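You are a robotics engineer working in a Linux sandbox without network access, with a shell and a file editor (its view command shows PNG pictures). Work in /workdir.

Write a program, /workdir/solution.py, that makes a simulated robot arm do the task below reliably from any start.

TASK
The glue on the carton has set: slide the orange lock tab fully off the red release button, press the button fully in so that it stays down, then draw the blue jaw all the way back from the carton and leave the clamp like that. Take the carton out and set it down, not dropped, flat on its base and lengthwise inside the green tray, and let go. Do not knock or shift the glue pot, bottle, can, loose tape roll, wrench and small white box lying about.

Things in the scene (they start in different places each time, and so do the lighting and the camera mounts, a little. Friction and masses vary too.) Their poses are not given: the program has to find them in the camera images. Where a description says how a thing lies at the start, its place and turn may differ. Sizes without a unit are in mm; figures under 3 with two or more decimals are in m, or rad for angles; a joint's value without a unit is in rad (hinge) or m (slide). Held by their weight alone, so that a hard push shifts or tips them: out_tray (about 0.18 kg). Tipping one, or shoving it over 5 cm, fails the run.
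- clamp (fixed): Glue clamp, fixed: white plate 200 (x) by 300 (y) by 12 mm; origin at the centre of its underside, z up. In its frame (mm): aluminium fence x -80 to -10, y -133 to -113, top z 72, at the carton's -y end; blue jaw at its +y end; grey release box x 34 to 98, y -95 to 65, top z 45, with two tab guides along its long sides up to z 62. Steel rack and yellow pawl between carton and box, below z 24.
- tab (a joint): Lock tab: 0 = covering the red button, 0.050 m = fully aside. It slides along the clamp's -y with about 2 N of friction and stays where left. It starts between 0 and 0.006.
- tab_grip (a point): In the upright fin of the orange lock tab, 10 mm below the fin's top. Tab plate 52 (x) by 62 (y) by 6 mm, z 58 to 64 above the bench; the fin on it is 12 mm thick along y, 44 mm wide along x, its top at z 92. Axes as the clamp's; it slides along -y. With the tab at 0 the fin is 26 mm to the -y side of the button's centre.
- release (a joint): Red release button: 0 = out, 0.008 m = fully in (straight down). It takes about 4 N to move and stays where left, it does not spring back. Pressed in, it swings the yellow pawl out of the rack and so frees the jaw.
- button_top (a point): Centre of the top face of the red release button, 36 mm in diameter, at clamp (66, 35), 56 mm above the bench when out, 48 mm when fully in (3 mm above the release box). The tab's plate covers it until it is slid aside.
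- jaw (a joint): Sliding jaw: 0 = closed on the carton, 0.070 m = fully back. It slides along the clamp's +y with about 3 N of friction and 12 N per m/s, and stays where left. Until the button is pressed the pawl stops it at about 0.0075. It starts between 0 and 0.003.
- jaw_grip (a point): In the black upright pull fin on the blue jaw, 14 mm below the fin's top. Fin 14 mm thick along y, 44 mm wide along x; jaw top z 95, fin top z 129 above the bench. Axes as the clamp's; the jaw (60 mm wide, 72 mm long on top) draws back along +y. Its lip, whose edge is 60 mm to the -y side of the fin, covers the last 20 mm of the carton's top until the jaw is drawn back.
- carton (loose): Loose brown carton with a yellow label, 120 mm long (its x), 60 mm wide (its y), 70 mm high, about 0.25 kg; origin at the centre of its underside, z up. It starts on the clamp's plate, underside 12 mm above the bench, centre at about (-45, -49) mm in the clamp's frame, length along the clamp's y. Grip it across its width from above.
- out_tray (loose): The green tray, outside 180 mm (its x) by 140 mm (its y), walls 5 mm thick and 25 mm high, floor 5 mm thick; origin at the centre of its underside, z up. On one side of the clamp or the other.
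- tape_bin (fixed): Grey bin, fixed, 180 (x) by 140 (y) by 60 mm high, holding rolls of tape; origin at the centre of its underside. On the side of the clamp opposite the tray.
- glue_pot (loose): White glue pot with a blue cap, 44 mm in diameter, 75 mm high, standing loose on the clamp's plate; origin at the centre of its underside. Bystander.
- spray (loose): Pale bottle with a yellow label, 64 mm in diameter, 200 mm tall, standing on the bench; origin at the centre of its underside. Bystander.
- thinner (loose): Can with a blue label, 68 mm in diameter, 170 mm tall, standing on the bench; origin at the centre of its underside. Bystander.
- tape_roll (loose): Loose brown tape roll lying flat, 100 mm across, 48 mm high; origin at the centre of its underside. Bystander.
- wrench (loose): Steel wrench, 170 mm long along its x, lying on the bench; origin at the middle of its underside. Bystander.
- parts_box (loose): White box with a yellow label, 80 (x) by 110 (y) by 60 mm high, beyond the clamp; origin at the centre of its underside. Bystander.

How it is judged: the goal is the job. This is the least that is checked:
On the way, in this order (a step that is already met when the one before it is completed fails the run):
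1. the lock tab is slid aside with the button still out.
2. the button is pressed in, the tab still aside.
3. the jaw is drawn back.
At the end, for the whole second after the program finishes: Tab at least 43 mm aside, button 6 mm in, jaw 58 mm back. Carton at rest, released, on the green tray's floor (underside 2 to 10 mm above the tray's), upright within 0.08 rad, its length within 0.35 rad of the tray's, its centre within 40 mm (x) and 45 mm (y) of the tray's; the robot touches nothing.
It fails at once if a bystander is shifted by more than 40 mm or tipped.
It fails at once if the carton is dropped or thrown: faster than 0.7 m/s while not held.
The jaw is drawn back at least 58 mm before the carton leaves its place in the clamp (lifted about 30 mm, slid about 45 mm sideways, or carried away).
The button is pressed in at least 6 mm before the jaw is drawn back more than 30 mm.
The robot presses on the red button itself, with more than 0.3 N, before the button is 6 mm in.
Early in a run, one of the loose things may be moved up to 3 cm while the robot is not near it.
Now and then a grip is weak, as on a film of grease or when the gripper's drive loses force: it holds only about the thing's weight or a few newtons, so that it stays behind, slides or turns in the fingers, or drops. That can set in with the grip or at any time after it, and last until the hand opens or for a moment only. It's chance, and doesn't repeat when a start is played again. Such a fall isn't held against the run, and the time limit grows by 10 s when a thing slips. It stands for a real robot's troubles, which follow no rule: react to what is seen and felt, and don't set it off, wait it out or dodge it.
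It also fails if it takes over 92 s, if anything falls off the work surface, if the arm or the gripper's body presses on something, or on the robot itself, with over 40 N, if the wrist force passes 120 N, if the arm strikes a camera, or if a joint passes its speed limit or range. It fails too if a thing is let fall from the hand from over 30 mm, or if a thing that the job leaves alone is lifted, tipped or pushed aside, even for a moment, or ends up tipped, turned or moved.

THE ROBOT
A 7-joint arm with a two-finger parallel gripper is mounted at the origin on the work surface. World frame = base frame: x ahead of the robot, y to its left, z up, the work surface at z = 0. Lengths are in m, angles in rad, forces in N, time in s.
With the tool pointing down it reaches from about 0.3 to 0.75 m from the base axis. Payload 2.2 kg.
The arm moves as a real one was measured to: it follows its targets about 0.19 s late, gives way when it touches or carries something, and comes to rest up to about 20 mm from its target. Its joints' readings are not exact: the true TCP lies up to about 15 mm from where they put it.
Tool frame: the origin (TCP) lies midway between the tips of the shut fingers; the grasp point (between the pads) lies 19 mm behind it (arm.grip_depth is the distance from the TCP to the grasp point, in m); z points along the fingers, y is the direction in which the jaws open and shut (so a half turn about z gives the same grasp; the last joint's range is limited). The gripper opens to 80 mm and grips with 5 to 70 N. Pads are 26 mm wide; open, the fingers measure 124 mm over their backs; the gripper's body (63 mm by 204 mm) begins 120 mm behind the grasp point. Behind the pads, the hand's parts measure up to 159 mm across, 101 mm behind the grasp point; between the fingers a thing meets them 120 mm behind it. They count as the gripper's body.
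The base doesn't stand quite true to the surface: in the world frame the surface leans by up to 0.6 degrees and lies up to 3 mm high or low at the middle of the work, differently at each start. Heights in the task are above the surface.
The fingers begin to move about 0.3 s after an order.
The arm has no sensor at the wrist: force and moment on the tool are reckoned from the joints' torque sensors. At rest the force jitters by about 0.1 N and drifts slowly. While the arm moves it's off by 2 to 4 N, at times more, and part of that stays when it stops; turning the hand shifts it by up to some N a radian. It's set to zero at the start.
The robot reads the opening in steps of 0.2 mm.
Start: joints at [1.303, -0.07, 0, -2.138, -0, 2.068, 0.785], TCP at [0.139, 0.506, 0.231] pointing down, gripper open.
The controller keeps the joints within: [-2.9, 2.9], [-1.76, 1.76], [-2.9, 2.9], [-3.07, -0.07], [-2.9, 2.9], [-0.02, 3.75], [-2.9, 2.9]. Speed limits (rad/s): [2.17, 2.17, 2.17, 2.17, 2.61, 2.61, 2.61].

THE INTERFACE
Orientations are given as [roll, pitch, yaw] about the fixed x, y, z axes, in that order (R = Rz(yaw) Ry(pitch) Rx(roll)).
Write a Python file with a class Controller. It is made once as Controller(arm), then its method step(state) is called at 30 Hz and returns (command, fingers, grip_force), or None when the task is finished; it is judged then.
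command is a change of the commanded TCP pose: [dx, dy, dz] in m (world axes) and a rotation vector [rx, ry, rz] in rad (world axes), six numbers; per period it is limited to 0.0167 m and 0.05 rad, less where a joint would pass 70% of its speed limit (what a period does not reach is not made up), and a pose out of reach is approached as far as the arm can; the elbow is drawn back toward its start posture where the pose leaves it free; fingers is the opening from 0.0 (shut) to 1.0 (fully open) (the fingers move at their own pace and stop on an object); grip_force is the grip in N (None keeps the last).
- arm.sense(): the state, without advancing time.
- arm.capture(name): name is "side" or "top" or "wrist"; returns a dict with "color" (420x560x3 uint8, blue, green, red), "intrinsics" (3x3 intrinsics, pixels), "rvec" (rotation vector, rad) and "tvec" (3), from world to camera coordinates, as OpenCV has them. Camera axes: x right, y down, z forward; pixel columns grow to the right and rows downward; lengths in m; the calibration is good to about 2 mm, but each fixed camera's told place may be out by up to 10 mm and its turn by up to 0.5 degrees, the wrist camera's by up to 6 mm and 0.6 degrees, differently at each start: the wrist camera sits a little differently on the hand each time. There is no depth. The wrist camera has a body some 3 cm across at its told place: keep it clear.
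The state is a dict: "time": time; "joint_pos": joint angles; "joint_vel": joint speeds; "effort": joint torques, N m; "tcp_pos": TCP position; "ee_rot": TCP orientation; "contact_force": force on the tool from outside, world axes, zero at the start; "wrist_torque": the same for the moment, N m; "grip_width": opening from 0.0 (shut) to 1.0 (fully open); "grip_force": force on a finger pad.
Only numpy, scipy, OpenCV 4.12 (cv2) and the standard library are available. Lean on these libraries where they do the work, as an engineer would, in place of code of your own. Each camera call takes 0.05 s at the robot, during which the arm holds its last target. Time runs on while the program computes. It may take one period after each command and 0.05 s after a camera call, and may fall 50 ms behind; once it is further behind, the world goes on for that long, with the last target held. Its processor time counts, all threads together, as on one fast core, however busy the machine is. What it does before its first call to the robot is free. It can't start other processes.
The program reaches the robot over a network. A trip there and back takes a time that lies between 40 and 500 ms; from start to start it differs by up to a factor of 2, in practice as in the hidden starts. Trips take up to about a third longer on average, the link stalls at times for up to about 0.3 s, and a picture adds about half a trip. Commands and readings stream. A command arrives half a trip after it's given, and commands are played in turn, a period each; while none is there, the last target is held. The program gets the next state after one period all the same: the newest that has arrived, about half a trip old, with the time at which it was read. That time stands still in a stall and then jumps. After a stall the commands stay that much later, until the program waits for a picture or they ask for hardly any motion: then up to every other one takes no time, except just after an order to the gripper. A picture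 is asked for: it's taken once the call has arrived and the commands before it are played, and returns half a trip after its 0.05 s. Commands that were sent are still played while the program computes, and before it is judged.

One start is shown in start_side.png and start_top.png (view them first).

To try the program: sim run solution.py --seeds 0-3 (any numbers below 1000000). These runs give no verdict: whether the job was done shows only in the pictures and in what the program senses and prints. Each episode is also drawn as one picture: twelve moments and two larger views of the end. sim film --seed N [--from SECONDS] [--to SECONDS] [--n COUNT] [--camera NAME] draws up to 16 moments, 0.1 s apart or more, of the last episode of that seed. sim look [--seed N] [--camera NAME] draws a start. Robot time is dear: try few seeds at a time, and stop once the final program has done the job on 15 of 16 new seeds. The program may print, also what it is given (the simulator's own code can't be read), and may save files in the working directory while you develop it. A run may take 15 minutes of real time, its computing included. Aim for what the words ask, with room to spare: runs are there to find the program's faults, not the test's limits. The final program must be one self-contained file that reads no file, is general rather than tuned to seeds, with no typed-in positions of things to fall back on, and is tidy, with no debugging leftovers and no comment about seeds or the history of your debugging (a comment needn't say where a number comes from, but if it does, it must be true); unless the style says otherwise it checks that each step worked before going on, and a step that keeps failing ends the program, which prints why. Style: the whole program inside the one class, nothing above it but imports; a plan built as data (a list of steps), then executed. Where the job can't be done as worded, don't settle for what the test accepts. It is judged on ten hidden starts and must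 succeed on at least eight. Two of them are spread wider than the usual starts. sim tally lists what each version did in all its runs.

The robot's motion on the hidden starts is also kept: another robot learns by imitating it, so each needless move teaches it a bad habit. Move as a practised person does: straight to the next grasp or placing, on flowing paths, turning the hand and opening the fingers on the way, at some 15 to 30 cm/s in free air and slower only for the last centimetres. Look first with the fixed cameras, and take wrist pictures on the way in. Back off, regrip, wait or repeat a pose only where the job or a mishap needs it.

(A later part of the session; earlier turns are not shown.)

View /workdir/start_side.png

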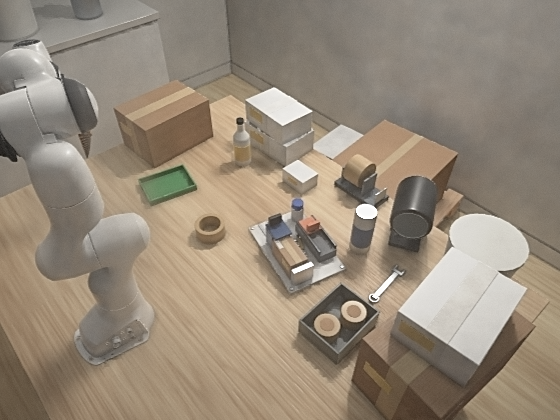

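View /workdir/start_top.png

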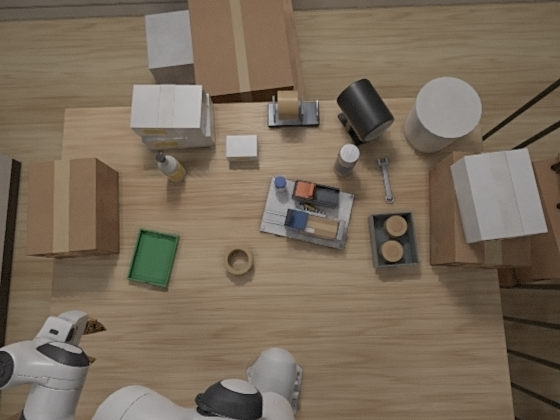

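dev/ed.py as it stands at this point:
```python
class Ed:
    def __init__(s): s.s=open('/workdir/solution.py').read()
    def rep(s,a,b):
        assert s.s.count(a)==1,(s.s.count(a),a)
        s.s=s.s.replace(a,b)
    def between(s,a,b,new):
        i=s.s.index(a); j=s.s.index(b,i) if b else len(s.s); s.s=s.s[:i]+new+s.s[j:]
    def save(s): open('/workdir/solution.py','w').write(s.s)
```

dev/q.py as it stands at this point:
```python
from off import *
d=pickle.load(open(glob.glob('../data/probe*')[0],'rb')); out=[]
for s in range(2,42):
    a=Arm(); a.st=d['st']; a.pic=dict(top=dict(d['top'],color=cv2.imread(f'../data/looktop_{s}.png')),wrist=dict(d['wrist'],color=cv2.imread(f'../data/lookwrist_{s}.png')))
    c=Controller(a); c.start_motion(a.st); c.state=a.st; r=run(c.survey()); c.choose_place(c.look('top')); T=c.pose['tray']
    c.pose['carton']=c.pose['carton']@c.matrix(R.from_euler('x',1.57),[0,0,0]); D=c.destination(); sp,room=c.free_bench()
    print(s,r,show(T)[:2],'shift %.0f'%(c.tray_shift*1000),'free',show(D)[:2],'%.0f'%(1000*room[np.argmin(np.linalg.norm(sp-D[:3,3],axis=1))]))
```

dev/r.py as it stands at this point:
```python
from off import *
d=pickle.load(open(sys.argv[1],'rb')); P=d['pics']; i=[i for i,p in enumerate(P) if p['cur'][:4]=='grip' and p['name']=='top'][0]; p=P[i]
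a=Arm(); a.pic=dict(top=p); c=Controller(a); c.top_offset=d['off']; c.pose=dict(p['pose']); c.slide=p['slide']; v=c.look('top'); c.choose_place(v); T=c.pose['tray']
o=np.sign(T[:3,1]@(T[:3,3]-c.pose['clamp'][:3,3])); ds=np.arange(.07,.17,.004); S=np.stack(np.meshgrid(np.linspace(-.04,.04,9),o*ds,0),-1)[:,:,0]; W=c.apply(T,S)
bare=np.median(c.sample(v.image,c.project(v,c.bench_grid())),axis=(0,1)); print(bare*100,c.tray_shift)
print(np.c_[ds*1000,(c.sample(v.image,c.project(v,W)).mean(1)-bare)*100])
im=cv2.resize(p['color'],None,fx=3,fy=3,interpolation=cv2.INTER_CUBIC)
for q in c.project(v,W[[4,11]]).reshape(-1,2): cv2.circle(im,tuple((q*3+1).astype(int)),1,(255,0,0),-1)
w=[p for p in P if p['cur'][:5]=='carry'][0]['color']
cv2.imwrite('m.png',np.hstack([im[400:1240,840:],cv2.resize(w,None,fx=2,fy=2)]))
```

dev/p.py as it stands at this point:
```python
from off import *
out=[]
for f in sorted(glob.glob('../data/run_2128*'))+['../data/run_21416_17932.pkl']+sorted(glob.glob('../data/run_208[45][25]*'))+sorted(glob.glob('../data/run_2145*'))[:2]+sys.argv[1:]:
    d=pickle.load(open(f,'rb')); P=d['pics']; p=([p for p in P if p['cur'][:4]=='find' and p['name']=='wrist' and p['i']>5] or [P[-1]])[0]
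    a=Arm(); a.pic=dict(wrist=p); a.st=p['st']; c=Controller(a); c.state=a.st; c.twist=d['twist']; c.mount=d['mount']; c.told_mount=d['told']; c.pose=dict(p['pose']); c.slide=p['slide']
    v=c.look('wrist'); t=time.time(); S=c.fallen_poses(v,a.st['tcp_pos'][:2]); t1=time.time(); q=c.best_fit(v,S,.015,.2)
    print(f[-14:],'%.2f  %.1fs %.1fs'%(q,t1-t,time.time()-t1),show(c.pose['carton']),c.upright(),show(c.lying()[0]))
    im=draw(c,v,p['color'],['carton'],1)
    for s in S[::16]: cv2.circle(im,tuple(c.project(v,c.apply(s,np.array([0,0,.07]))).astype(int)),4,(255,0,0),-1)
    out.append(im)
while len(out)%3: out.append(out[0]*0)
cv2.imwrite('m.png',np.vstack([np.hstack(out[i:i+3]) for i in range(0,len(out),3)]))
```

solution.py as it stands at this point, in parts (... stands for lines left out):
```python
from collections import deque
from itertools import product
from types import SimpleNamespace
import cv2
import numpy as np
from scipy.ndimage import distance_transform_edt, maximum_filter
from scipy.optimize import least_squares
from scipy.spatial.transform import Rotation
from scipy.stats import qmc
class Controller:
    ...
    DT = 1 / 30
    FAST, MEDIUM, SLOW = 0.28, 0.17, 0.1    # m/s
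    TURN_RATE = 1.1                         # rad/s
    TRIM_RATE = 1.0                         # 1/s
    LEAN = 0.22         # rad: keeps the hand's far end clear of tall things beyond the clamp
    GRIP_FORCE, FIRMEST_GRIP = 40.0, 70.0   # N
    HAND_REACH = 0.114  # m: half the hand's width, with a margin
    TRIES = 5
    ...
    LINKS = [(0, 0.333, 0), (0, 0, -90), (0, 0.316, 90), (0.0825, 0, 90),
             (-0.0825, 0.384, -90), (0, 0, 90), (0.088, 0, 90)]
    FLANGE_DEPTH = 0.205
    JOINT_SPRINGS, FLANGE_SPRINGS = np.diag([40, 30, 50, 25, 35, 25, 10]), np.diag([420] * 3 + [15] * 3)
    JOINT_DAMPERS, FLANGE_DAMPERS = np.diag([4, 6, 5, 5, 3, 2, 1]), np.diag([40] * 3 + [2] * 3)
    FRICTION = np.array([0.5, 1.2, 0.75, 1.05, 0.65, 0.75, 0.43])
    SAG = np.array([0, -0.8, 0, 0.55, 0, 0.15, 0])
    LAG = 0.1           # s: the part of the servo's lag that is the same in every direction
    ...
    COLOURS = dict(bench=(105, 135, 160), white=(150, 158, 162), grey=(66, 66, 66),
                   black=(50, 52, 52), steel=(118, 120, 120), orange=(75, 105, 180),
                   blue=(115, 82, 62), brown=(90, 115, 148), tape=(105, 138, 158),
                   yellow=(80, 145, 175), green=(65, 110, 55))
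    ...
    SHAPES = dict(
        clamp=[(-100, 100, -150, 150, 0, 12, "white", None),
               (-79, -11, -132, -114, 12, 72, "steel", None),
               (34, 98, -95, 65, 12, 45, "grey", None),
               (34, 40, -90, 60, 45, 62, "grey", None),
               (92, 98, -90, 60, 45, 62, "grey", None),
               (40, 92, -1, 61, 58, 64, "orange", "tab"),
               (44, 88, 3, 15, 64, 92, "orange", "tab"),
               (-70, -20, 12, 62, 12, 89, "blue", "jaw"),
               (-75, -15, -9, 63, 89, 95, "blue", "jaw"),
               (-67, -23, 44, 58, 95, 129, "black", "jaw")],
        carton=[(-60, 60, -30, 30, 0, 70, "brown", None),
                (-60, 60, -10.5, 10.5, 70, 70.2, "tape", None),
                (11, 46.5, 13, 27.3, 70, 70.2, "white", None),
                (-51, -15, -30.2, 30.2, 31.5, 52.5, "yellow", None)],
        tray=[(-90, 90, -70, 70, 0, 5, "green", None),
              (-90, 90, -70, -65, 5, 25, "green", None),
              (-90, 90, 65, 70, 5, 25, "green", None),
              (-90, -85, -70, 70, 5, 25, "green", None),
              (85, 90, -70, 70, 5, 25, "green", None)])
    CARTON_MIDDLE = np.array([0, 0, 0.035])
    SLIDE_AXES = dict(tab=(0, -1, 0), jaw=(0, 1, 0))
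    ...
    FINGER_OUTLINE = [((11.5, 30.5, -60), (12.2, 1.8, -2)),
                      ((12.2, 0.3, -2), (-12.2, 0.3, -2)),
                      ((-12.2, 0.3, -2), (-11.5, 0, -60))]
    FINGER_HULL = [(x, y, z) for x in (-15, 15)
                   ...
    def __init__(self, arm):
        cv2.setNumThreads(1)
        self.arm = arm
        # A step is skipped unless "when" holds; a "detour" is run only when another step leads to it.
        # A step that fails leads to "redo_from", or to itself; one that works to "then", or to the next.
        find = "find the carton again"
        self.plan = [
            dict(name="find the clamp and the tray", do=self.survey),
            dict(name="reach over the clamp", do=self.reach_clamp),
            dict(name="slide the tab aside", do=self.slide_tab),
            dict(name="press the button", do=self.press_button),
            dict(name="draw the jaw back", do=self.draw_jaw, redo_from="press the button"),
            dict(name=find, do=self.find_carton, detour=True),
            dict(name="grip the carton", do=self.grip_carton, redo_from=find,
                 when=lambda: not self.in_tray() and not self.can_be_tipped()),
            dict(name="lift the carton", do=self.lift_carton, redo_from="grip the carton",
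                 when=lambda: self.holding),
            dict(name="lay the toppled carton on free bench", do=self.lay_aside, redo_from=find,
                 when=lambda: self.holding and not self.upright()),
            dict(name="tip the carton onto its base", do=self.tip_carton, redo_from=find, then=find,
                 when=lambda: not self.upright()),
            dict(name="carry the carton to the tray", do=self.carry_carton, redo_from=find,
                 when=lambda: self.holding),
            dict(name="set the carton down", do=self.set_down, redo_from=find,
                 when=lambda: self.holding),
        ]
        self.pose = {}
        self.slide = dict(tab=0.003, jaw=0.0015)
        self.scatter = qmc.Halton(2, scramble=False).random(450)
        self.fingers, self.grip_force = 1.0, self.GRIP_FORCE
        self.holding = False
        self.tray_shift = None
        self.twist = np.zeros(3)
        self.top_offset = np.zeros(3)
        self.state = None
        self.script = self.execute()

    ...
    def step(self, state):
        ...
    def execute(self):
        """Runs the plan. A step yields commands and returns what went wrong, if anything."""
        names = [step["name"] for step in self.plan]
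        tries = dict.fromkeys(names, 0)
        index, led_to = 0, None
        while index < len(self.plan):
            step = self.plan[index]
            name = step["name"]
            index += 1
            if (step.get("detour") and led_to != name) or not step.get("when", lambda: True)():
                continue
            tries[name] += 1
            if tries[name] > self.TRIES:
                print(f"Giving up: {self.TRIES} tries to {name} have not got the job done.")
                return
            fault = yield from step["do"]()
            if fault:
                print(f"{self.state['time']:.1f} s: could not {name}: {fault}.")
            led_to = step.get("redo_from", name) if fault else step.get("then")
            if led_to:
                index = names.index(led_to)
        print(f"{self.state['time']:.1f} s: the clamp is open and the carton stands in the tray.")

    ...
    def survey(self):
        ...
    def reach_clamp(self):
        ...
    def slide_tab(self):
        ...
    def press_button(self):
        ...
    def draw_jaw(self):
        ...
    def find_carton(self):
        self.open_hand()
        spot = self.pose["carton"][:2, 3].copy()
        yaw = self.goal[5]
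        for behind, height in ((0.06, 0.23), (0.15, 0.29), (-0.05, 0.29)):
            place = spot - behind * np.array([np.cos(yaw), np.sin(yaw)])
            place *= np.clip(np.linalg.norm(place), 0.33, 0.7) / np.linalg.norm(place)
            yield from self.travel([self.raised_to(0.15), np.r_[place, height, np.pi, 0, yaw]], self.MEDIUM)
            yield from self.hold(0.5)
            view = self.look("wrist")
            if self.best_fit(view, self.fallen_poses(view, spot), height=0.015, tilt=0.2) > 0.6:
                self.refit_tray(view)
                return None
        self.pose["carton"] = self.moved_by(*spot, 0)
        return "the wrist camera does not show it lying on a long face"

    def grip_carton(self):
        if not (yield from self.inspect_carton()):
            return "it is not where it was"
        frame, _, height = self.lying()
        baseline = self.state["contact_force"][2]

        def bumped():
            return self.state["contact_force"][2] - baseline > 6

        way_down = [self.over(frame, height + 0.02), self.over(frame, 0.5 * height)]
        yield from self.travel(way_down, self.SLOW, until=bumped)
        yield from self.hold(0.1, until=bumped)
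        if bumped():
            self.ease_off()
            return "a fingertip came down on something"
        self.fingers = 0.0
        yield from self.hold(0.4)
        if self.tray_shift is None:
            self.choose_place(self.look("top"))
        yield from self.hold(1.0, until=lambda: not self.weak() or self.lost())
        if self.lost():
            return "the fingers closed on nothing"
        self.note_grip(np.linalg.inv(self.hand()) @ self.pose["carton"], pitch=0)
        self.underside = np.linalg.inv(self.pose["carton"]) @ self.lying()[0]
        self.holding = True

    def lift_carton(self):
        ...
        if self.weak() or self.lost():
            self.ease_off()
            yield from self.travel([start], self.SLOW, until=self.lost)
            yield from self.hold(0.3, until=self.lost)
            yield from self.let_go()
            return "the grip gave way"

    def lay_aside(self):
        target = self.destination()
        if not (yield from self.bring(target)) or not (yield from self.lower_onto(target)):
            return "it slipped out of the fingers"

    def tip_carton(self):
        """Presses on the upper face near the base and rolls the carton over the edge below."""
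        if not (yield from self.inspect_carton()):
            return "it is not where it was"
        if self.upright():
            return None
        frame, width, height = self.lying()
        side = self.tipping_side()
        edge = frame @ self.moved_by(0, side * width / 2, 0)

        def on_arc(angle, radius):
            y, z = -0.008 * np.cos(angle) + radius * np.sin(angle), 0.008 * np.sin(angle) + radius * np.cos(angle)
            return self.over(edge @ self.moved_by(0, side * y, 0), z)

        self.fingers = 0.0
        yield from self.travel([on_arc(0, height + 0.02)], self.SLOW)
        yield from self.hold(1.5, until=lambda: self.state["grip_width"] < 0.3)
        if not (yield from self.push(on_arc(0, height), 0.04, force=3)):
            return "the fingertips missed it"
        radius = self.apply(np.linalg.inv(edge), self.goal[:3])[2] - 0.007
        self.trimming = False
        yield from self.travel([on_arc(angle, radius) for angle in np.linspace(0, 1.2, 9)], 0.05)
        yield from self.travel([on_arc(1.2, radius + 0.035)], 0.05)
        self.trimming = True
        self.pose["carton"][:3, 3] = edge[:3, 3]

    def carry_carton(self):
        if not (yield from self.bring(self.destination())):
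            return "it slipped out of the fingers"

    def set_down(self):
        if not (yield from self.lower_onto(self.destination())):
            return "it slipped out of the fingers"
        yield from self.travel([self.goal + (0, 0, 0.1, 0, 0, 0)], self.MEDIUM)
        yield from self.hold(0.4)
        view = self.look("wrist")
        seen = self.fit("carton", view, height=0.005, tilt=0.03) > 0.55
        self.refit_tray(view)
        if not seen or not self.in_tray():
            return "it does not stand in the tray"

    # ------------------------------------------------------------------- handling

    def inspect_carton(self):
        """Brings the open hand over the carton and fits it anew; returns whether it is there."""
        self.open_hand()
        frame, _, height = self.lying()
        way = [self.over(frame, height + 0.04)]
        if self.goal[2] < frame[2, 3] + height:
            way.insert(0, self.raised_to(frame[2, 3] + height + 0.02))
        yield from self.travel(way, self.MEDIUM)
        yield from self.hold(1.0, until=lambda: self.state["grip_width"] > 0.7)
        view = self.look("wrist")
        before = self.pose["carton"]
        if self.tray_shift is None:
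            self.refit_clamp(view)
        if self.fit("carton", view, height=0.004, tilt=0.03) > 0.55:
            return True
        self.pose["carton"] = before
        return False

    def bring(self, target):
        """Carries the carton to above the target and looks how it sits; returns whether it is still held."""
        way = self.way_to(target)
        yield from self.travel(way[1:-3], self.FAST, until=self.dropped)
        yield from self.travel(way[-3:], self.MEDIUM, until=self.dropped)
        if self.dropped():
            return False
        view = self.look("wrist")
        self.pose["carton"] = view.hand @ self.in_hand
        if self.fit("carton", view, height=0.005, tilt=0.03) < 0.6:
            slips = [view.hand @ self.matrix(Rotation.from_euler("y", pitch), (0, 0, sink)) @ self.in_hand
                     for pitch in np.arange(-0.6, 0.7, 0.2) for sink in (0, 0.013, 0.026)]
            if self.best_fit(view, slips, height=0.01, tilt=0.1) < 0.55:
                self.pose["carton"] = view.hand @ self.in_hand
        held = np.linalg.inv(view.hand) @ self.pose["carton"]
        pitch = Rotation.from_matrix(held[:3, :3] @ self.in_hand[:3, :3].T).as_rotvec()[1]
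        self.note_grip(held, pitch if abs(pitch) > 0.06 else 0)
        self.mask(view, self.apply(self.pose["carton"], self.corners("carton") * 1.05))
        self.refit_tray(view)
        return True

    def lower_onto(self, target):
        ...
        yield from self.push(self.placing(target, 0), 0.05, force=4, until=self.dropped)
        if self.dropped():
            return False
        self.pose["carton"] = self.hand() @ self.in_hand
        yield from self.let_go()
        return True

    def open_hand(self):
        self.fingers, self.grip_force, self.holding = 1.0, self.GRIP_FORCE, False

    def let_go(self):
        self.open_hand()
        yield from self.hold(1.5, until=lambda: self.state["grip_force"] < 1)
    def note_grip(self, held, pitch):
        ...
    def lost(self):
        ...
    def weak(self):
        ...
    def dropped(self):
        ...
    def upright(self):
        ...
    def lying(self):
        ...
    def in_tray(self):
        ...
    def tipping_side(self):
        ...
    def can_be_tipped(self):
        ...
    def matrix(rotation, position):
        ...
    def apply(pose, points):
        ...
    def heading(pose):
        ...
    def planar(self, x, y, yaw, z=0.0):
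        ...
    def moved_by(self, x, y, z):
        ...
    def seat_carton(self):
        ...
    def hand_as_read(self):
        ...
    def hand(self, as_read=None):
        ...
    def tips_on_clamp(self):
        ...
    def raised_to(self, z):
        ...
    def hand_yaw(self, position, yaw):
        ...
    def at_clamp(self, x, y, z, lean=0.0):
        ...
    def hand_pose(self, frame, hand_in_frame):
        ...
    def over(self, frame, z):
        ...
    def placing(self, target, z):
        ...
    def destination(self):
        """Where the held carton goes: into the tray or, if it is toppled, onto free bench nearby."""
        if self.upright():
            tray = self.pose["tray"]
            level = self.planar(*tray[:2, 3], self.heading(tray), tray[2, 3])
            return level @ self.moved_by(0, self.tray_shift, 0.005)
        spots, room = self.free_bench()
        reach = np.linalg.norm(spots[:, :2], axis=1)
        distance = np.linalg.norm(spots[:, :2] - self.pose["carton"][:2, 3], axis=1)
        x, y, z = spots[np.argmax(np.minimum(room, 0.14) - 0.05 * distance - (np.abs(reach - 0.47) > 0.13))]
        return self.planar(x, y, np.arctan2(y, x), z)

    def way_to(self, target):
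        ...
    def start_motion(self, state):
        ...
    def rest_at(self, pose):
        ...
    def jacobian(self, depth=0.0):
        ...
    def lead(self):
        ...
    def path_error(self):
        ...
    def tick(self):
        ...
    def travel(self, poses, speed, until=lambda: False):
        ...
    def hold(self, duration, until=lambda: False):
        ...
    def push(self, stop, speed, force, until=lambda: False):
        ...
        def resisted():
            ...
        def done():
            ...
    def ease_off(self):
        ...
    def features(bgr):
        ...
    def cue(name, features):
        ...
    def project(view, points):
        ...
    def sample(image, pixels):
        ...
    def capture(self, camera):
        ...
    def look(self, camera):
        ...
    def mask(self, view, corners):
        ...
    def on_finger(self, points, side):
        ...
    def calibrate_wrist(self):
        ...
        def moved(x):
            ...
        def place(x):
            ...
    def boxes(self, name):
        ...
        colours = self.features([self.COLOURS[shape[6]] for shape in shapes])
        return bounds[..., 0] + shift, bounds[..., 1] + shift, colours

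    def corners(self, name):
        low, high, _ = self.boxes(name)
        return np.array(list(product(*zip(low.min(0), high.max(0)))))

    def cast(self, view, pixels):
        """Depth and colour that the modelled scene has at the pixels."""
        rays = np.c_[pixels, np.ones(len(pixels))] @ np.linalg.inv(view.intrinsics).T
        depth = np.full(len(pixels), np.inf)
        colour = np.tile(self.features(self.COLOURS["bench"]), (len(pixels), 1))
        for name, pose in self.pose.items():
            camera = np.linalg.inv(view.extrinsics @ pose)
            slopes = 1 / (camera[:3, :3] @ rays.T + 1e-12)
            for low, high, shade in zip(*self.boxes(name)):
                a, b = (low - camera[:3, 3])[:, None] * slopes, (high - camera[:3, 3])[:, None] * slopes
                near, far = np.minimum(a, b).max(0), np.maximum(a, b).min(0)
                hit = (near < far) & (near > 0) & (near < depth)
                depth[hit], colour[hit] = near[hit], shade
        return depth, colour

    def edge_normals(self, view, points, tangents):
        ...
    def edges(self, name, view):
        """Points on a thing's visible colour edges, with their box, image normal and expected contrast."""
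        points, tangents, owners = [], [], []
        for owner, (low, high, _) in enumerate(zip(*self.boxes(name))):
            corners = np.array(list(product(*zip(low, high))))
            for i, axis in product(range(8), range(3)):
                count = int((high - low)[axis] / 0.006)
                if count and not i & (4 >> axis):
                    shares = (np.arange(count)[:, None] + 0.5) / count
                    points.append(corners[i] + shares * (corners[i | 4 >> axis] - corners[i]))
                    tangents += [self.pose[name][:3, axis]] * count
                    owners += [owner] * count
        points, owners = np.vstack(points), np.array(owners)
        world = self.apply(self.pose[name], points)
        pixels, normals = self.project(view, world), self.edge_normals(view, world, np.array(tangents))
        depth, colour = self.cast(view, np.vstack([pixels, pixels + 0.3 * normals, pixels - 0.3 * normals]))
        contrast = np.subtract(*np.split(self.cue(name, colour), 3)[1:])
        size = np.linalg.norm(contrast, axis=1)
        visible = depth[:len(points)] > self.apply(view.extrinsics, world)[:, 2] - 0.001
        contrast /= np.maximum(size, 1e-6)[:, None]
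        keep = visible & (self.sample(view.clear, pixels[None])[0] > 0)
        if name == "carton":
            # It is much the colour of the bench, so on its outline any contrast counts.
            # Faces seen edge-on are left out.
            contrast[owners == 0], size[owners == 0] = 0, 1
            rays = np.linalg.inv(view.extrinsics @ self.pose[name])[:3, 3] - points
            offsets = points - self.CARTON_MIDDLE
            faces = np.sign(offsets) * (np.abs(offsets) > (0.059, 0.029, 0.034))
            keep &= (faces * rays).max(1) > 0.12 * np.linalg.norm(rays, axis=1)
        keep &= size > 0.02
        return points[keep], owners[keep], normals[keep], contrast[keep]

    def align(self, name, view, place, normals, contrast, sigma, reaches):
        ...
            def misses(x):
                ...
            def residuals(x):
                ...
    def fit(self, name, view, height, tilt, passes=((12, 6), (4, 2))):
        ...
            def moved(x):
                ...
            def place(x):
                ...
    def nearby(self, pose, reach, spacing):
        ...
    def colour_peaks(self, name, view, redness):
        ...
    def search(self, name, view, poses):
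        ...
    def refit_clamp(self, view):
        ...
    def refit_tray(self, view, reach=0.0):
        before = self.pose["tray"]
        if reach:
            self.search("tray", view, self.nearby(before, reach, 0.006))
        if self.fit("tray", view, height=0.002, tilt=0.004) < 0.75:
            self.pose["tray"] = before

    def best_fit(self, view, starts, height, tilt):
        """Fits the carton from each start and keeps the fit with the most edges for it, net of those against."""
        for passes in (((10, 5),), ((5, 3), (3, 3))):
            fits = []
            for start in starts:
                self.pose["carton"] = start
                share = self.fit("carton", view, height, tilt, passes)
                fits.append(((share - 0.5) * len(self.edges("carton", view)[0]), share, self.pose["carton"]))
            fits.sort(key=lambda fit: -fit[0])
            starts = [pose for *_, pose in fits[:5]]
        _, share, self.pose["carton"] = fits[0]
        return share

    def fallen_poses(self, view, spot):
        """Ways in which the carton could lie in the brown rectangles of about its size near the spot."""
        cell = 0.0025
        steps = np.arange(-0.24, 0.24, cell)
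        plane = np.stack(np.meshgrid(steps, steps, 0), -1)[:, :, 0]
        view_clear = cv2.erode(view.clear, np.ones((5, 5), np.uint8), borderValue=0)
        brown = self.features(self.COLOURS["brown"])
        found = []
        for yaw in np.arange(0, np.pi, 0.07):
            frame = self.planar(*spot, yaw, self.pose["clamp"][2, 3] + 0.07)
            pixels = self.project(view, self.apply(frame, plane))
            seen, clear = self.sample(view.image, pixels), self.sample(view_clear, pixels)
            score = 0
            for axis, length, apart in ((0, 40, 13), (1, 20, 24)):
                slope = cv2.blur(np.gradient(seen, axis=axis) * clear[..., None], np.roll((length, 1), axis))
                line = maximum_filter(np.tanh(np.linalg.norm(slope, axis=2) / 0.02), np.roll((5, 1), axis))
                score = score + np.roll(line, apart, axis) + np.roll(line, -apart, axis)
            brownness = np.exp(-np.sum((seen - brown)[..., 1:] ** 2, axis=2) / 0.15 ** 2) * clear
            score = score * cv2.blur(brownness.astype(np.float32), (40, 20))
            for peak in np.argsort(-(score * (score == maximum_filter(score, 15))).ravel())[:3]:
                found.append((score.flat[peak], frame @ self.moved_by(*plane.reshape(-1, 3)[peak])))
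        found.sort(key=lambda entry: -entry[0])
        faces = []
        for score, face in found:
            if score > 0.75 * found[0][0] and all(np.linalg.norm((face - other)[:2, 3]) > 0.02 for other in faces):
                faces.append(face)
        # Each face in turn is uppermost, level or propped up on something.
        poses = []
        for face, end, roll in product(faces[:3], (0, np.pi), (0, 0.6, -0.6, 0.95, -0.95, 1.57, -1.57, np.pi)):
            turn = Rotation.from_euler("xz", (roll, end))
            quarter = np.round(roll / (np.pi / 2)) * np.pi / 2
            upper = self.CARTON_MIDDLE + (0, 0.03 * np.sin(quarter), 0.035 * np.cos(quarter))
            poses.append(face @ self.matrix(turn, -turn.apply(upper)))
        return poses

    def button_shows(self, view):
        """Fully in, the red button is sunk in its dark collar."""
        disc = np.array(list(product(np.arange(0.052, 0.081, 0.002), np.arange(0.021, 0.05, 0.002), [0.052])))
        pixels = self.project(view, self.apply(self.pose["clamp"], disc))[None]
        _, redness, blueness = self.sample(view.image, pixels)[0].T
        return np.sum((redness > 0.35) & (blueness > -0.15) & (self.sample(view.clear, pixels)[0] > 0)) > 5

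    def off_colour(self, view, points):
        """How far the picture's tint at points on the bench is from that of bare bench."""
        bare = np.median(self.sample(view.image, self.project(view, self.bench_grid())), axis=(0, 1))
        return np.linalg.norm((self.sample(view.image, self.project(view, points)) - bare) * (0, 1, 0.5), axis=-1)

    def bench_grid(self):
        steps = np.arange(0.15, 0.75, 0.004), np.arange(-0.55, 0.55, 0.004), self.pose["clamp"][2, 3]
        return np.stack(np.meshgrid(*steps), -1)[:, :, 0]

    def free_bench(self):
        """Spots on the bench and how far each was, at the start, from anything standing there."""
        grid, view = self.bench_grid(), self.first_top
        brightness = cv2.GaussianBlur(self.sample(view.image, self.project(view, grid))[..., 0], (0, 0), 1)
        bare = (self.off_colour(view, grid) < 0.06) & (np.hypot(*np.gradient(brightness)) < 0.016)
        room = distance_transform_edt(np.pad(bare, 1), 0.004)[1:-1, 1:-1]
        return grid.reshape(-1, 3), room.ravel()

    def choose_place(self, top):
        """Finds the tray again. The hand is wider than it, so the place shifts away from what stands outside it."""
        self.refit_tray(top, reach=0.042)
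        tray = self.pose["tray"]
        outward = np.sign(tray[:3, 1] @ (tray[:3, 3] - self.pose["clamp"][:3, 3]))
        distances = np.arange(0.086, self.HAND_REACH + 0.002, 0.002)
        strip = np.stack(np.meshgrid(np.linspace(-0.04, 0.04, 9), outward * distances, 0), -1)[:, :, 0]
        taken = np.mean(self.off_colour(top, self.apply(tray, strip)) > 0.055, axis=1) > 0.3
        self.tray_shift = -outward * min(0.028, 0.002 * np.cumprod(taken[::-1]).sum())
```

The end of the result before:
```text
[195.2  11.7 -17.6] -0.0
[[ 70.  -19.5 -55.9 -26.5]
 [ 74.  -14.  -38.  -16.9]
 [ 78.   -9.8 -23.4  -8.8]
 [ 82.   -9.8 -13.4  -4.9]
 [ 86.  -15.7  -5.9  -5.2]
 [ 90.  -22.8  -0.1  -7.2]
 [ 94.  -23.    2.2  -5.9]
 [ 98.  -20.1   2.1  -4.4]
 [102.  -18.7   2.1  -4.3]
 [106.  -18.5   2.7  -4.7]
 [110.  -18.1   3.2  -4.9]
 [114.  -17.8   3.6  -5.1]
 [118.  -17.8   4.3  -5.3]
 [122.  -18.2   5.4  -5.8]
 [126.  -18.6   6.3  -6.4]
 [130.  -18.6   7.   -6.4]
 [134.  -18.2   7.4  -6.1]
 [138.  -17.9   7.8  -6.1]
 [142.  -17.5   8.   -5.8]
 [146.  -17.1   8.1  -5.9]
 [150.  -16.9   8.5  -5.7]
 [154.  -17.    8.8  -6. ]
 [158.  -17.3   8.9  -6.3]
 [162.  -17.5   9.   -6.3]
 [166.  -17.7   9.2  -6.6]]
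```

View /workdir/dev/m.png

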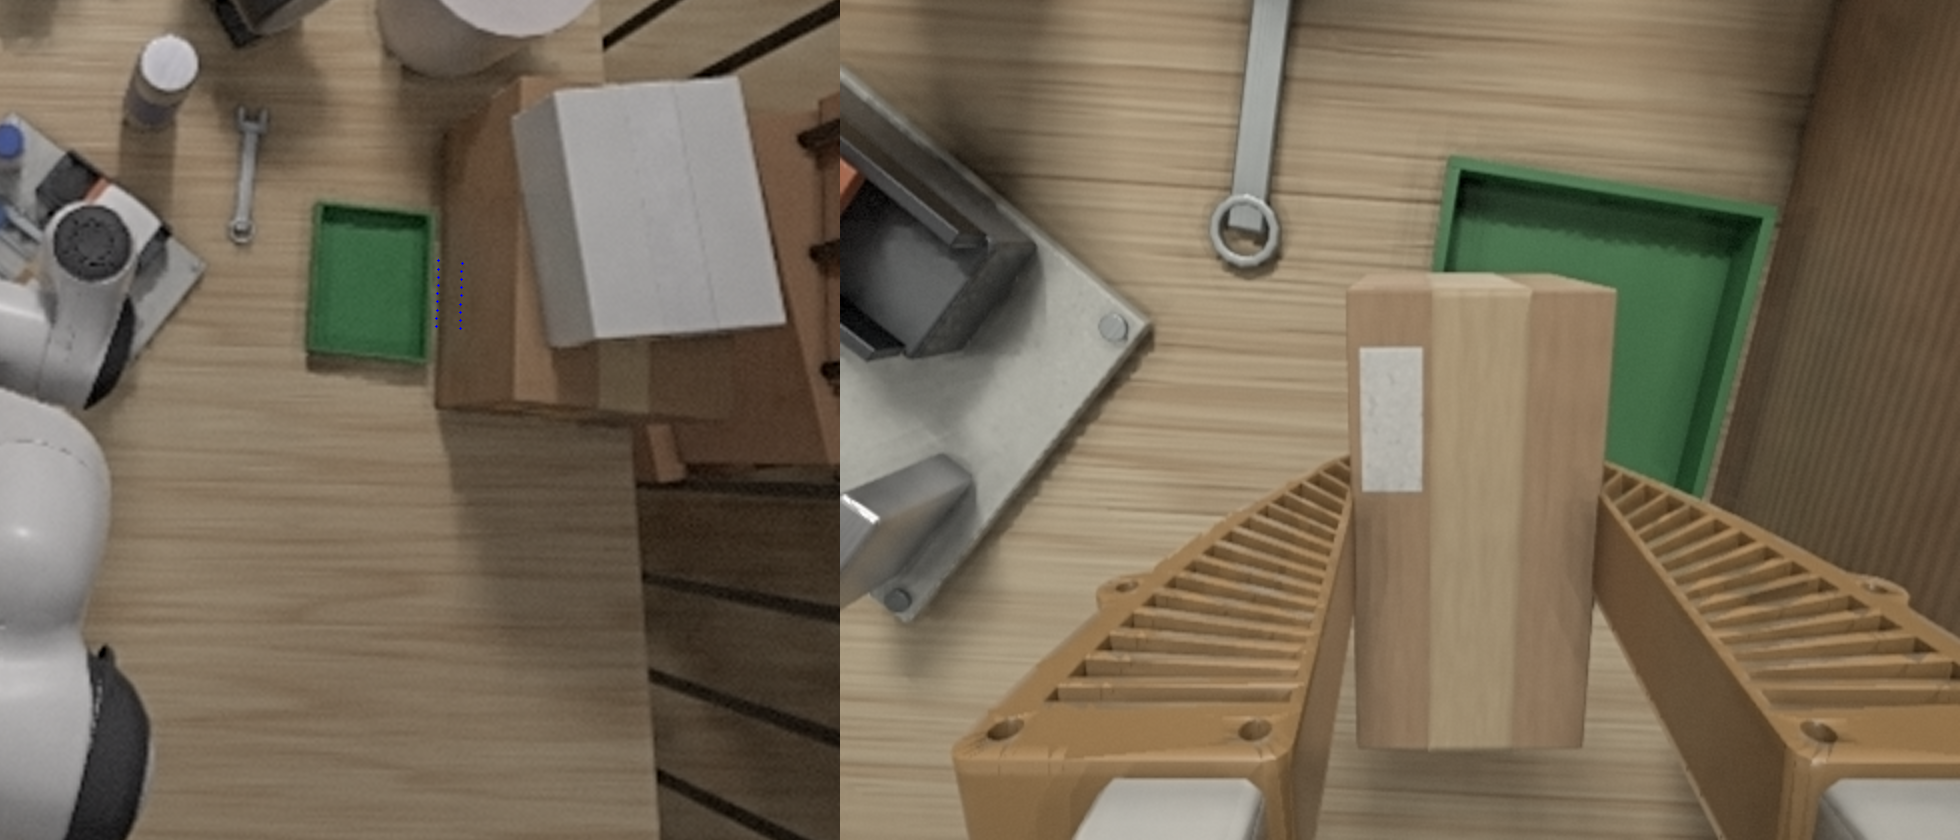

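```bash
cd /workdir/dev; python3 - <<'E'
from ed import Ed
e=Ed()
e.between('    def off_colour','    def bench_grid','''    def unlike_bench(self, view, points):
        """How far the picture at points on the bench is from bare bench, in tint and in darkness."""
        bare = np.median(self.sample(view.image, self.project(view, self.bench_grid())), axis=(0, 1))
        difference = self.sample(view.image, self.project(view, points)) - bare
        return np.hypot(difference[..., 1], 0.5 * difference[..., 2]), -difference[..., 0]

''')
e.between('        brightness = cv2.Gauss','        room = ','''        tint, darkness = self.unlike_bench(view, grid)
        bare = (tint < 0.06) & (np.hypot(*np.gradient(cv2.GaussianBlur(darkness, (0, 0), 1))) < 0.016)
''')
e.between('    def choose_place',None,'''    def outward(self):
        """Along the tray's y, the side away from the clamp."""
        return np.sign(self.pose["tray"][:3, 1] @ (self.pose["tray"] - self.pose["clamp"])[:3, 3])

    def choose_place(self, top):
        """Finds the tray again. The hand is wider than the tray, so it keeps off what stands beside it."""
        self.refit_tray(top, reach=0.042)
        distances = np.arange(0.16, 0.084, -0.002)
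        strip = np.stack(np.meshgrid(np.linspace(-0.04, 0.04, 9), self.outward() * distances, 0), -1)[:, :, 0]
        tint, darkness = np.quantile(self.unlike_bench(top, self.apply(self.pose["tray"], strip)), 0.7, axis=2)
        # A tall thing fills the far end of the strip. Its foot lies in its own shade.
        taken = np.cumprod(np.hypot(tint, 0.35 * darkness) > 0.055) * (tint[:10].mean() > 0.05)
        foot = distances[taken > 0].min(initial=np.inf)
        self.tray_shift = np.clip(self.HAND_REACH - foot, 0, self.MOST_SHIFT)
''')
e.rep('self.moved_by(0, self.tray_shift, 0.005)','self.moved_by(0, -self.outward() * self.tray_shift, 0.005)')
e.rep('''    TRIES = 5''','''    MOST_SHIFT = 0.026  # m from the tray's middle that the carton may be set, to make room for the hand
    TRIES = 5''')
e.rep('''        # A step that fails leads to "redo_from", or to itself; one that works to "then", or to the next.''','''        # A step that works leads to "then", or to the next. One that fails is tried again, from
        # "redo_from" if it has one and the hand is empty.''')
e.rep('''            led_to = step.get("redo_from", name) if fault else step.get("then")
''','''                led_to = name if self.holding else step.get("redo_from", name)
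            else:
                led_to = step.get("then")
''')
e.between('    def lay_aside','    def tip_carton','''    def lay_aside(self):
        return (yield from self.carry_carton()) or (yield from self.lower_carton())

''')
e.between('    def carry_carton','    # ------------------------------------------------------------------- handling','''    def carry_carton(self):
        way = self.way_to(self.destination())
        yield from self.travel(way[1:-3], self.FAST, until=self.dropped)
        yield from self.travel(way[-3:], self.MEDIUM, until=self.dropped)
        if self.dropped():
            return "it slipped out of the fingers"
        self.inspect_grip()

    def set_down(self):
        fault = yield from self.lower_carton()
        if fault:
            if self.holding:
                self.tray_shift = (self.tray_shift + self.MOST_SHIFT / 2) % (1.4 * self.MOST_SHIFT)
            return fault
        yield from self.travel([self.goal + (0, 0, 0.1, 0, 0, 0)], self.MEDIUM)
        yield from self.hold(0.4)
        view = self.look("wrist")
        seen = self.fit("carton", view, height=0.005, tilt=0.03) > self.CARTON_SEEN
        self.refit_tray(view)
        if not seen or not self.in_tray():
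            return "it does not stand in the tray"

''')
e.rep('''                self.tray_shift = (self.tray_shift + self.MOST_SHIFT / 2) % (1.4 * self.MOST_SHIFT)''','''                self.tray_shift = 0.7 * self.MOST_SHIFT if self.tray_shift > 0.022 else self.MOST_SHIFT''')
e.between('    def bring(','    def open_hand','''    def inspect_grip(self):
        """Looks whether the carton has slid or turned in the fingers, and at the tray below it."""
        view = self.look("wrist")
        expected = self.pose["carton"] = view.hand @ self.in_hand
        if self.fit("carton", view, height=0.005, tilt=0.03) < self.CARTON_SEEN:
            slips = [view.hand @ self.matrix(Rotation.from_euler("y", pitch), (0, 0, sink)) @ self.in_hand
                     for pitch in np.arange(-0.6, 0.7, 0.2) for sink in (0, 0.013, 0.026)]
            if self.best_fit(view, slips, tilt=0.1) < self.CARTON_SEEN:
                self.pose["carton"] = expected
        held = np.linalg.inv(view.hand) @ self.pose["carton"]
        pitch = Rotation.from_matrix(held[:3, :3] @ self.unslipped.T).as_rotvec()[1]
        self.note_grip(held, pitch if abs(pitch) > 0.06 else 0)
        self.mask(view, self.apply(self.pose["carton"], self.corners("carton") * 1.05))
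        self.refit_tray(view)

    def lower_carton(self):
        """Lowers the carton until it is felt to stand, and lets go only if it is right down."""
        target = self.destination()
        yield from self.travel([self.placing(target, 0.06), self.placing(target, 0.025)], self.SLOW,
                               until=self.dropped)
        yield from self.push(self.placing(target, 0), 0.05, force=4, until=self.dropped)
        if self.dropped():
            return "it slipped out of the fingers"

        def off_floor():
            self.pose["carton"] = self.hand() @ self.in_hand
            ends = self.apply(self.pose["carton"] @ self.underside, np.array([(-0.06, 0, 0), (0.06, 0, 0)]))
            return ends[:, 2].max() - target[2, 3] > 0.012

        if off_floor():
            self.inspect_grip()
        if off_floor():
            yield from self.travel([self.goal + (0, 0, 0.02, 0, 0, 0)], self.SLOW)
            return "it met something before it was down"
        yield from self.let_go()

''')
e.rep('''        self.underside = np.linalg.inv''','''        self.unslipped = self.in_hand[:3, :3]
        self.underside = np.linalg.inv''')
e.rep('''height=0.004, tilt=0.03) > 0.55:''','''height=0.004, tilt=0.03) > self.CARTON_SEEN:''')
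e.rep('''self.fallen_poses(view, spot), height=0.015, tilt=0.2) > 0.6:''','''self.fallen_poses(view, spot), tilt=0.03) > self.CARTON_SEEN:''')
e.rep('''    TRIES = 5''','''    CARTON_SEEN = 0.65  # share of the carton's edges that a picture must confirm
    TRIES = 5''')
e.between('    def best_fit','    def fallen_poses','''    def best_fit(self, view, starts, tilt):
        """Fits the carton from each start, keeps the best in edges and markings, and returns its share."""
        for passes in (((10, 5),), ((5, 3), (3, 3))):
            fits = []
            for start in starts:
                self.pose["carton"] = start
                share = self.fit("carton", view, 0.012, tilt, passes)
                fits.append((share + self.likeness(view), share, self.pose["carton"]))
            fits.sort(key=lambda fit: -fit[0])
            starts = [pose for *_, pose in fits[:5]]
        _, share, self.pose["carton"] = fits[0]
        return share

    def likeness(self, view):
        """Correlation of the picture's tint with that of the carton's tape and labels, within its outline."""
        outline = cv2.convexHull(self.project(view, self.apply(self.pose["carton"], self.corners("carton")))
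                                 .astype(np.int32))
        inside = cv2.fillConvexPoly(np.zeros_like(view.clear), outline, 1) & view.clear
        rows, columns = 3 * np.array(np.nonzero(inside[::3, ::3]))
        if len(rows) < 20:
            return 0.0
        seen = view.image[rows, columns, 1:]
        expected = self.cast(view, np.c_[columns, rows], ["carton"])[1][:, 1:]
        seen, expected = seen - seen.mean(0), expected - expected.mean(0)
        return np.sum(seen * expected) / (np.linalg.norm(seen) * np.linalg.norm(expected) + 0.01)

''')
e.rep('def cast(self, view, pixels):','def cast(self, view, pixels, names):')
e.rep('that the modelled scene has at the pixels','that the named things have at the pixels')
e.rep('''        for name, pose in self.pose.items():
            camera = np.linalg.inv(view.extrinsics @ pose)''','''        for name in names:
            camera = np.linalg.inv(view.extrinsics @ self.pose[name])''')
e.rep('''        depth, colour = self.cast(view, np.vstack([pixels, pixels + 0.3 * normals, pixels - 0.3 * normals]))''','''        probes = np.vstack([pixels, pixels + 0.3 * normals, pixels - 0.3 * normals])
        depth, colour = self.cast(view, probes, self.pose)''')
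e.rep('(0, 0.6, -0.6, 0.95, -0.95, 1.57, -1.57, np.pi)):','rolls):')
e.rep('''        poses = []
        for face, end''','''        rolls = np.r_[np.linspace(-np.pi / 2, np.pi / 2, 11), np.pi]
        poses = []
        for face, end''')
e.rep('faces[:3]','faces[:2]')
e.save()
E
sed -i 's/c.best_fit(v,S,.015,.2)/c.best_fit(v,S,.03)/' p.py; OMP_NUM_THREADS=1 python3 p.py;  OMP_NUM_THREADS=1 python3 q.py | awk '{printf "%s ",$0; print ""}' | grep -v "shift 0 "; sed -i 's/^print(np.c_.*//;s/^cv2.imwrite.*//' r.py; for f in ../data/run_2[12][045]*; do python3 r.py $f 2>/dev/null; done
```

View /workdir/dev/m.png

```text
1282_13830.pkl 0.87  1.1s 2.2s [ 435.6 -137.2    0.9  -13.2   23.6  870.2] True [ 435.8 -136.2    0.9    0.     0.   870.2]
1283_13829.pkl 0.88  0.8s 2.3s [  462.6   -87.     38.  -1592.5    63.9  2081.1] False [ 432.1 -104.1    7.3    0.     0.  2081.1]
1285_13834.pkl 0.83  1.1s 2.3s [  457.2   270.6    65.9 -1562.9    23.9    82.2] False [454.4 305.5  36.2   0.    0.   82.2]
1286_13832.pkl 0.87  1.1s 1.2s [ 477.4 -242.9   37.8 -881.5   -9.   191. ] False [ 468.6 -197.7   36.9  689.3   -9.   191. ]
1416_17932.pkl 0.97  0.6s 0.9s [ 615.4  -46.    17.7   38.3   44.8 2139.5] True [ 615.7  -44.    17.6    0.     0.  2139.5]
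20845_8801.pkl 0.91  1.1s 2.3s [ 572.2  -88.8   63.  1602.5   44.8 1835. ] False [ 606.   -79.7   31.9    0.     0.  1835. ]
20852_8804.pkl 0.88  0.8s 2.2s [ 519.2   -3.6   60.9 1577.3  -59.1 1326.7] False [ 553.1  -12.1   30.7    0.     0.  1326.7]
20852_8806.pkl 0.85  1.1s 1.7s [ 524.8   86.1   62.8 1592.9   25.6 1445.5] False [ 559.5   81.7   32.     0.     0.  1445.5]
1451_19336.pkl 1.00  1.0s 2.2s [ 382.1 -322.7    8.8  -15.3   35.    53.1] True [ 383.3 -322.1    8.7    0.     0.    53.1]
1453_19404.pkl 1.00  1.0s 2.3s [408.5 280.4  11.9  36.8  23.9  31.9] True [409.4 279.1  11.9   0.    0.   31.9]
16 None [ 393.5 -435.5] shift 26 free [402. -70.] 140 
18 None [587.  350.1] shift 4 free [338. 350.] 141 
27 None [ 486.9 -460.3] shift 6 free [ 278. -302.] 130 
32 None [467.2 395.2] shift 26 free [ 350. -130.] 140 
35 None [468.  238.2] shift 24 free [ 278. -250.] 132 
37 None [ 408.2 -468.3] shift 8 free [ 294. -202.] 140 
[196.8   8.9 -20.4] 0.0
[194.2  10.7 -18.4] 0.0
[197.1   8.8 -19.9] 0.0
[195.8   9.9 -17.6] 0.0
[195.6  12.7 -19.7] 0.0
[195.4  11.  -15.3] 0.0
[196.5  13.4 -16.3] 0.0
[195.7  10.3 -19.4] 0.0
[194.9  11.7 -19.7] 0.0
[195.5  13.4 -16.9] 0.0
[196.5  11.1 -20. ] 0.0
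[195.8   9.9 -17.6] 0.0
[195.2  11.7 -17.6] 0.026
```

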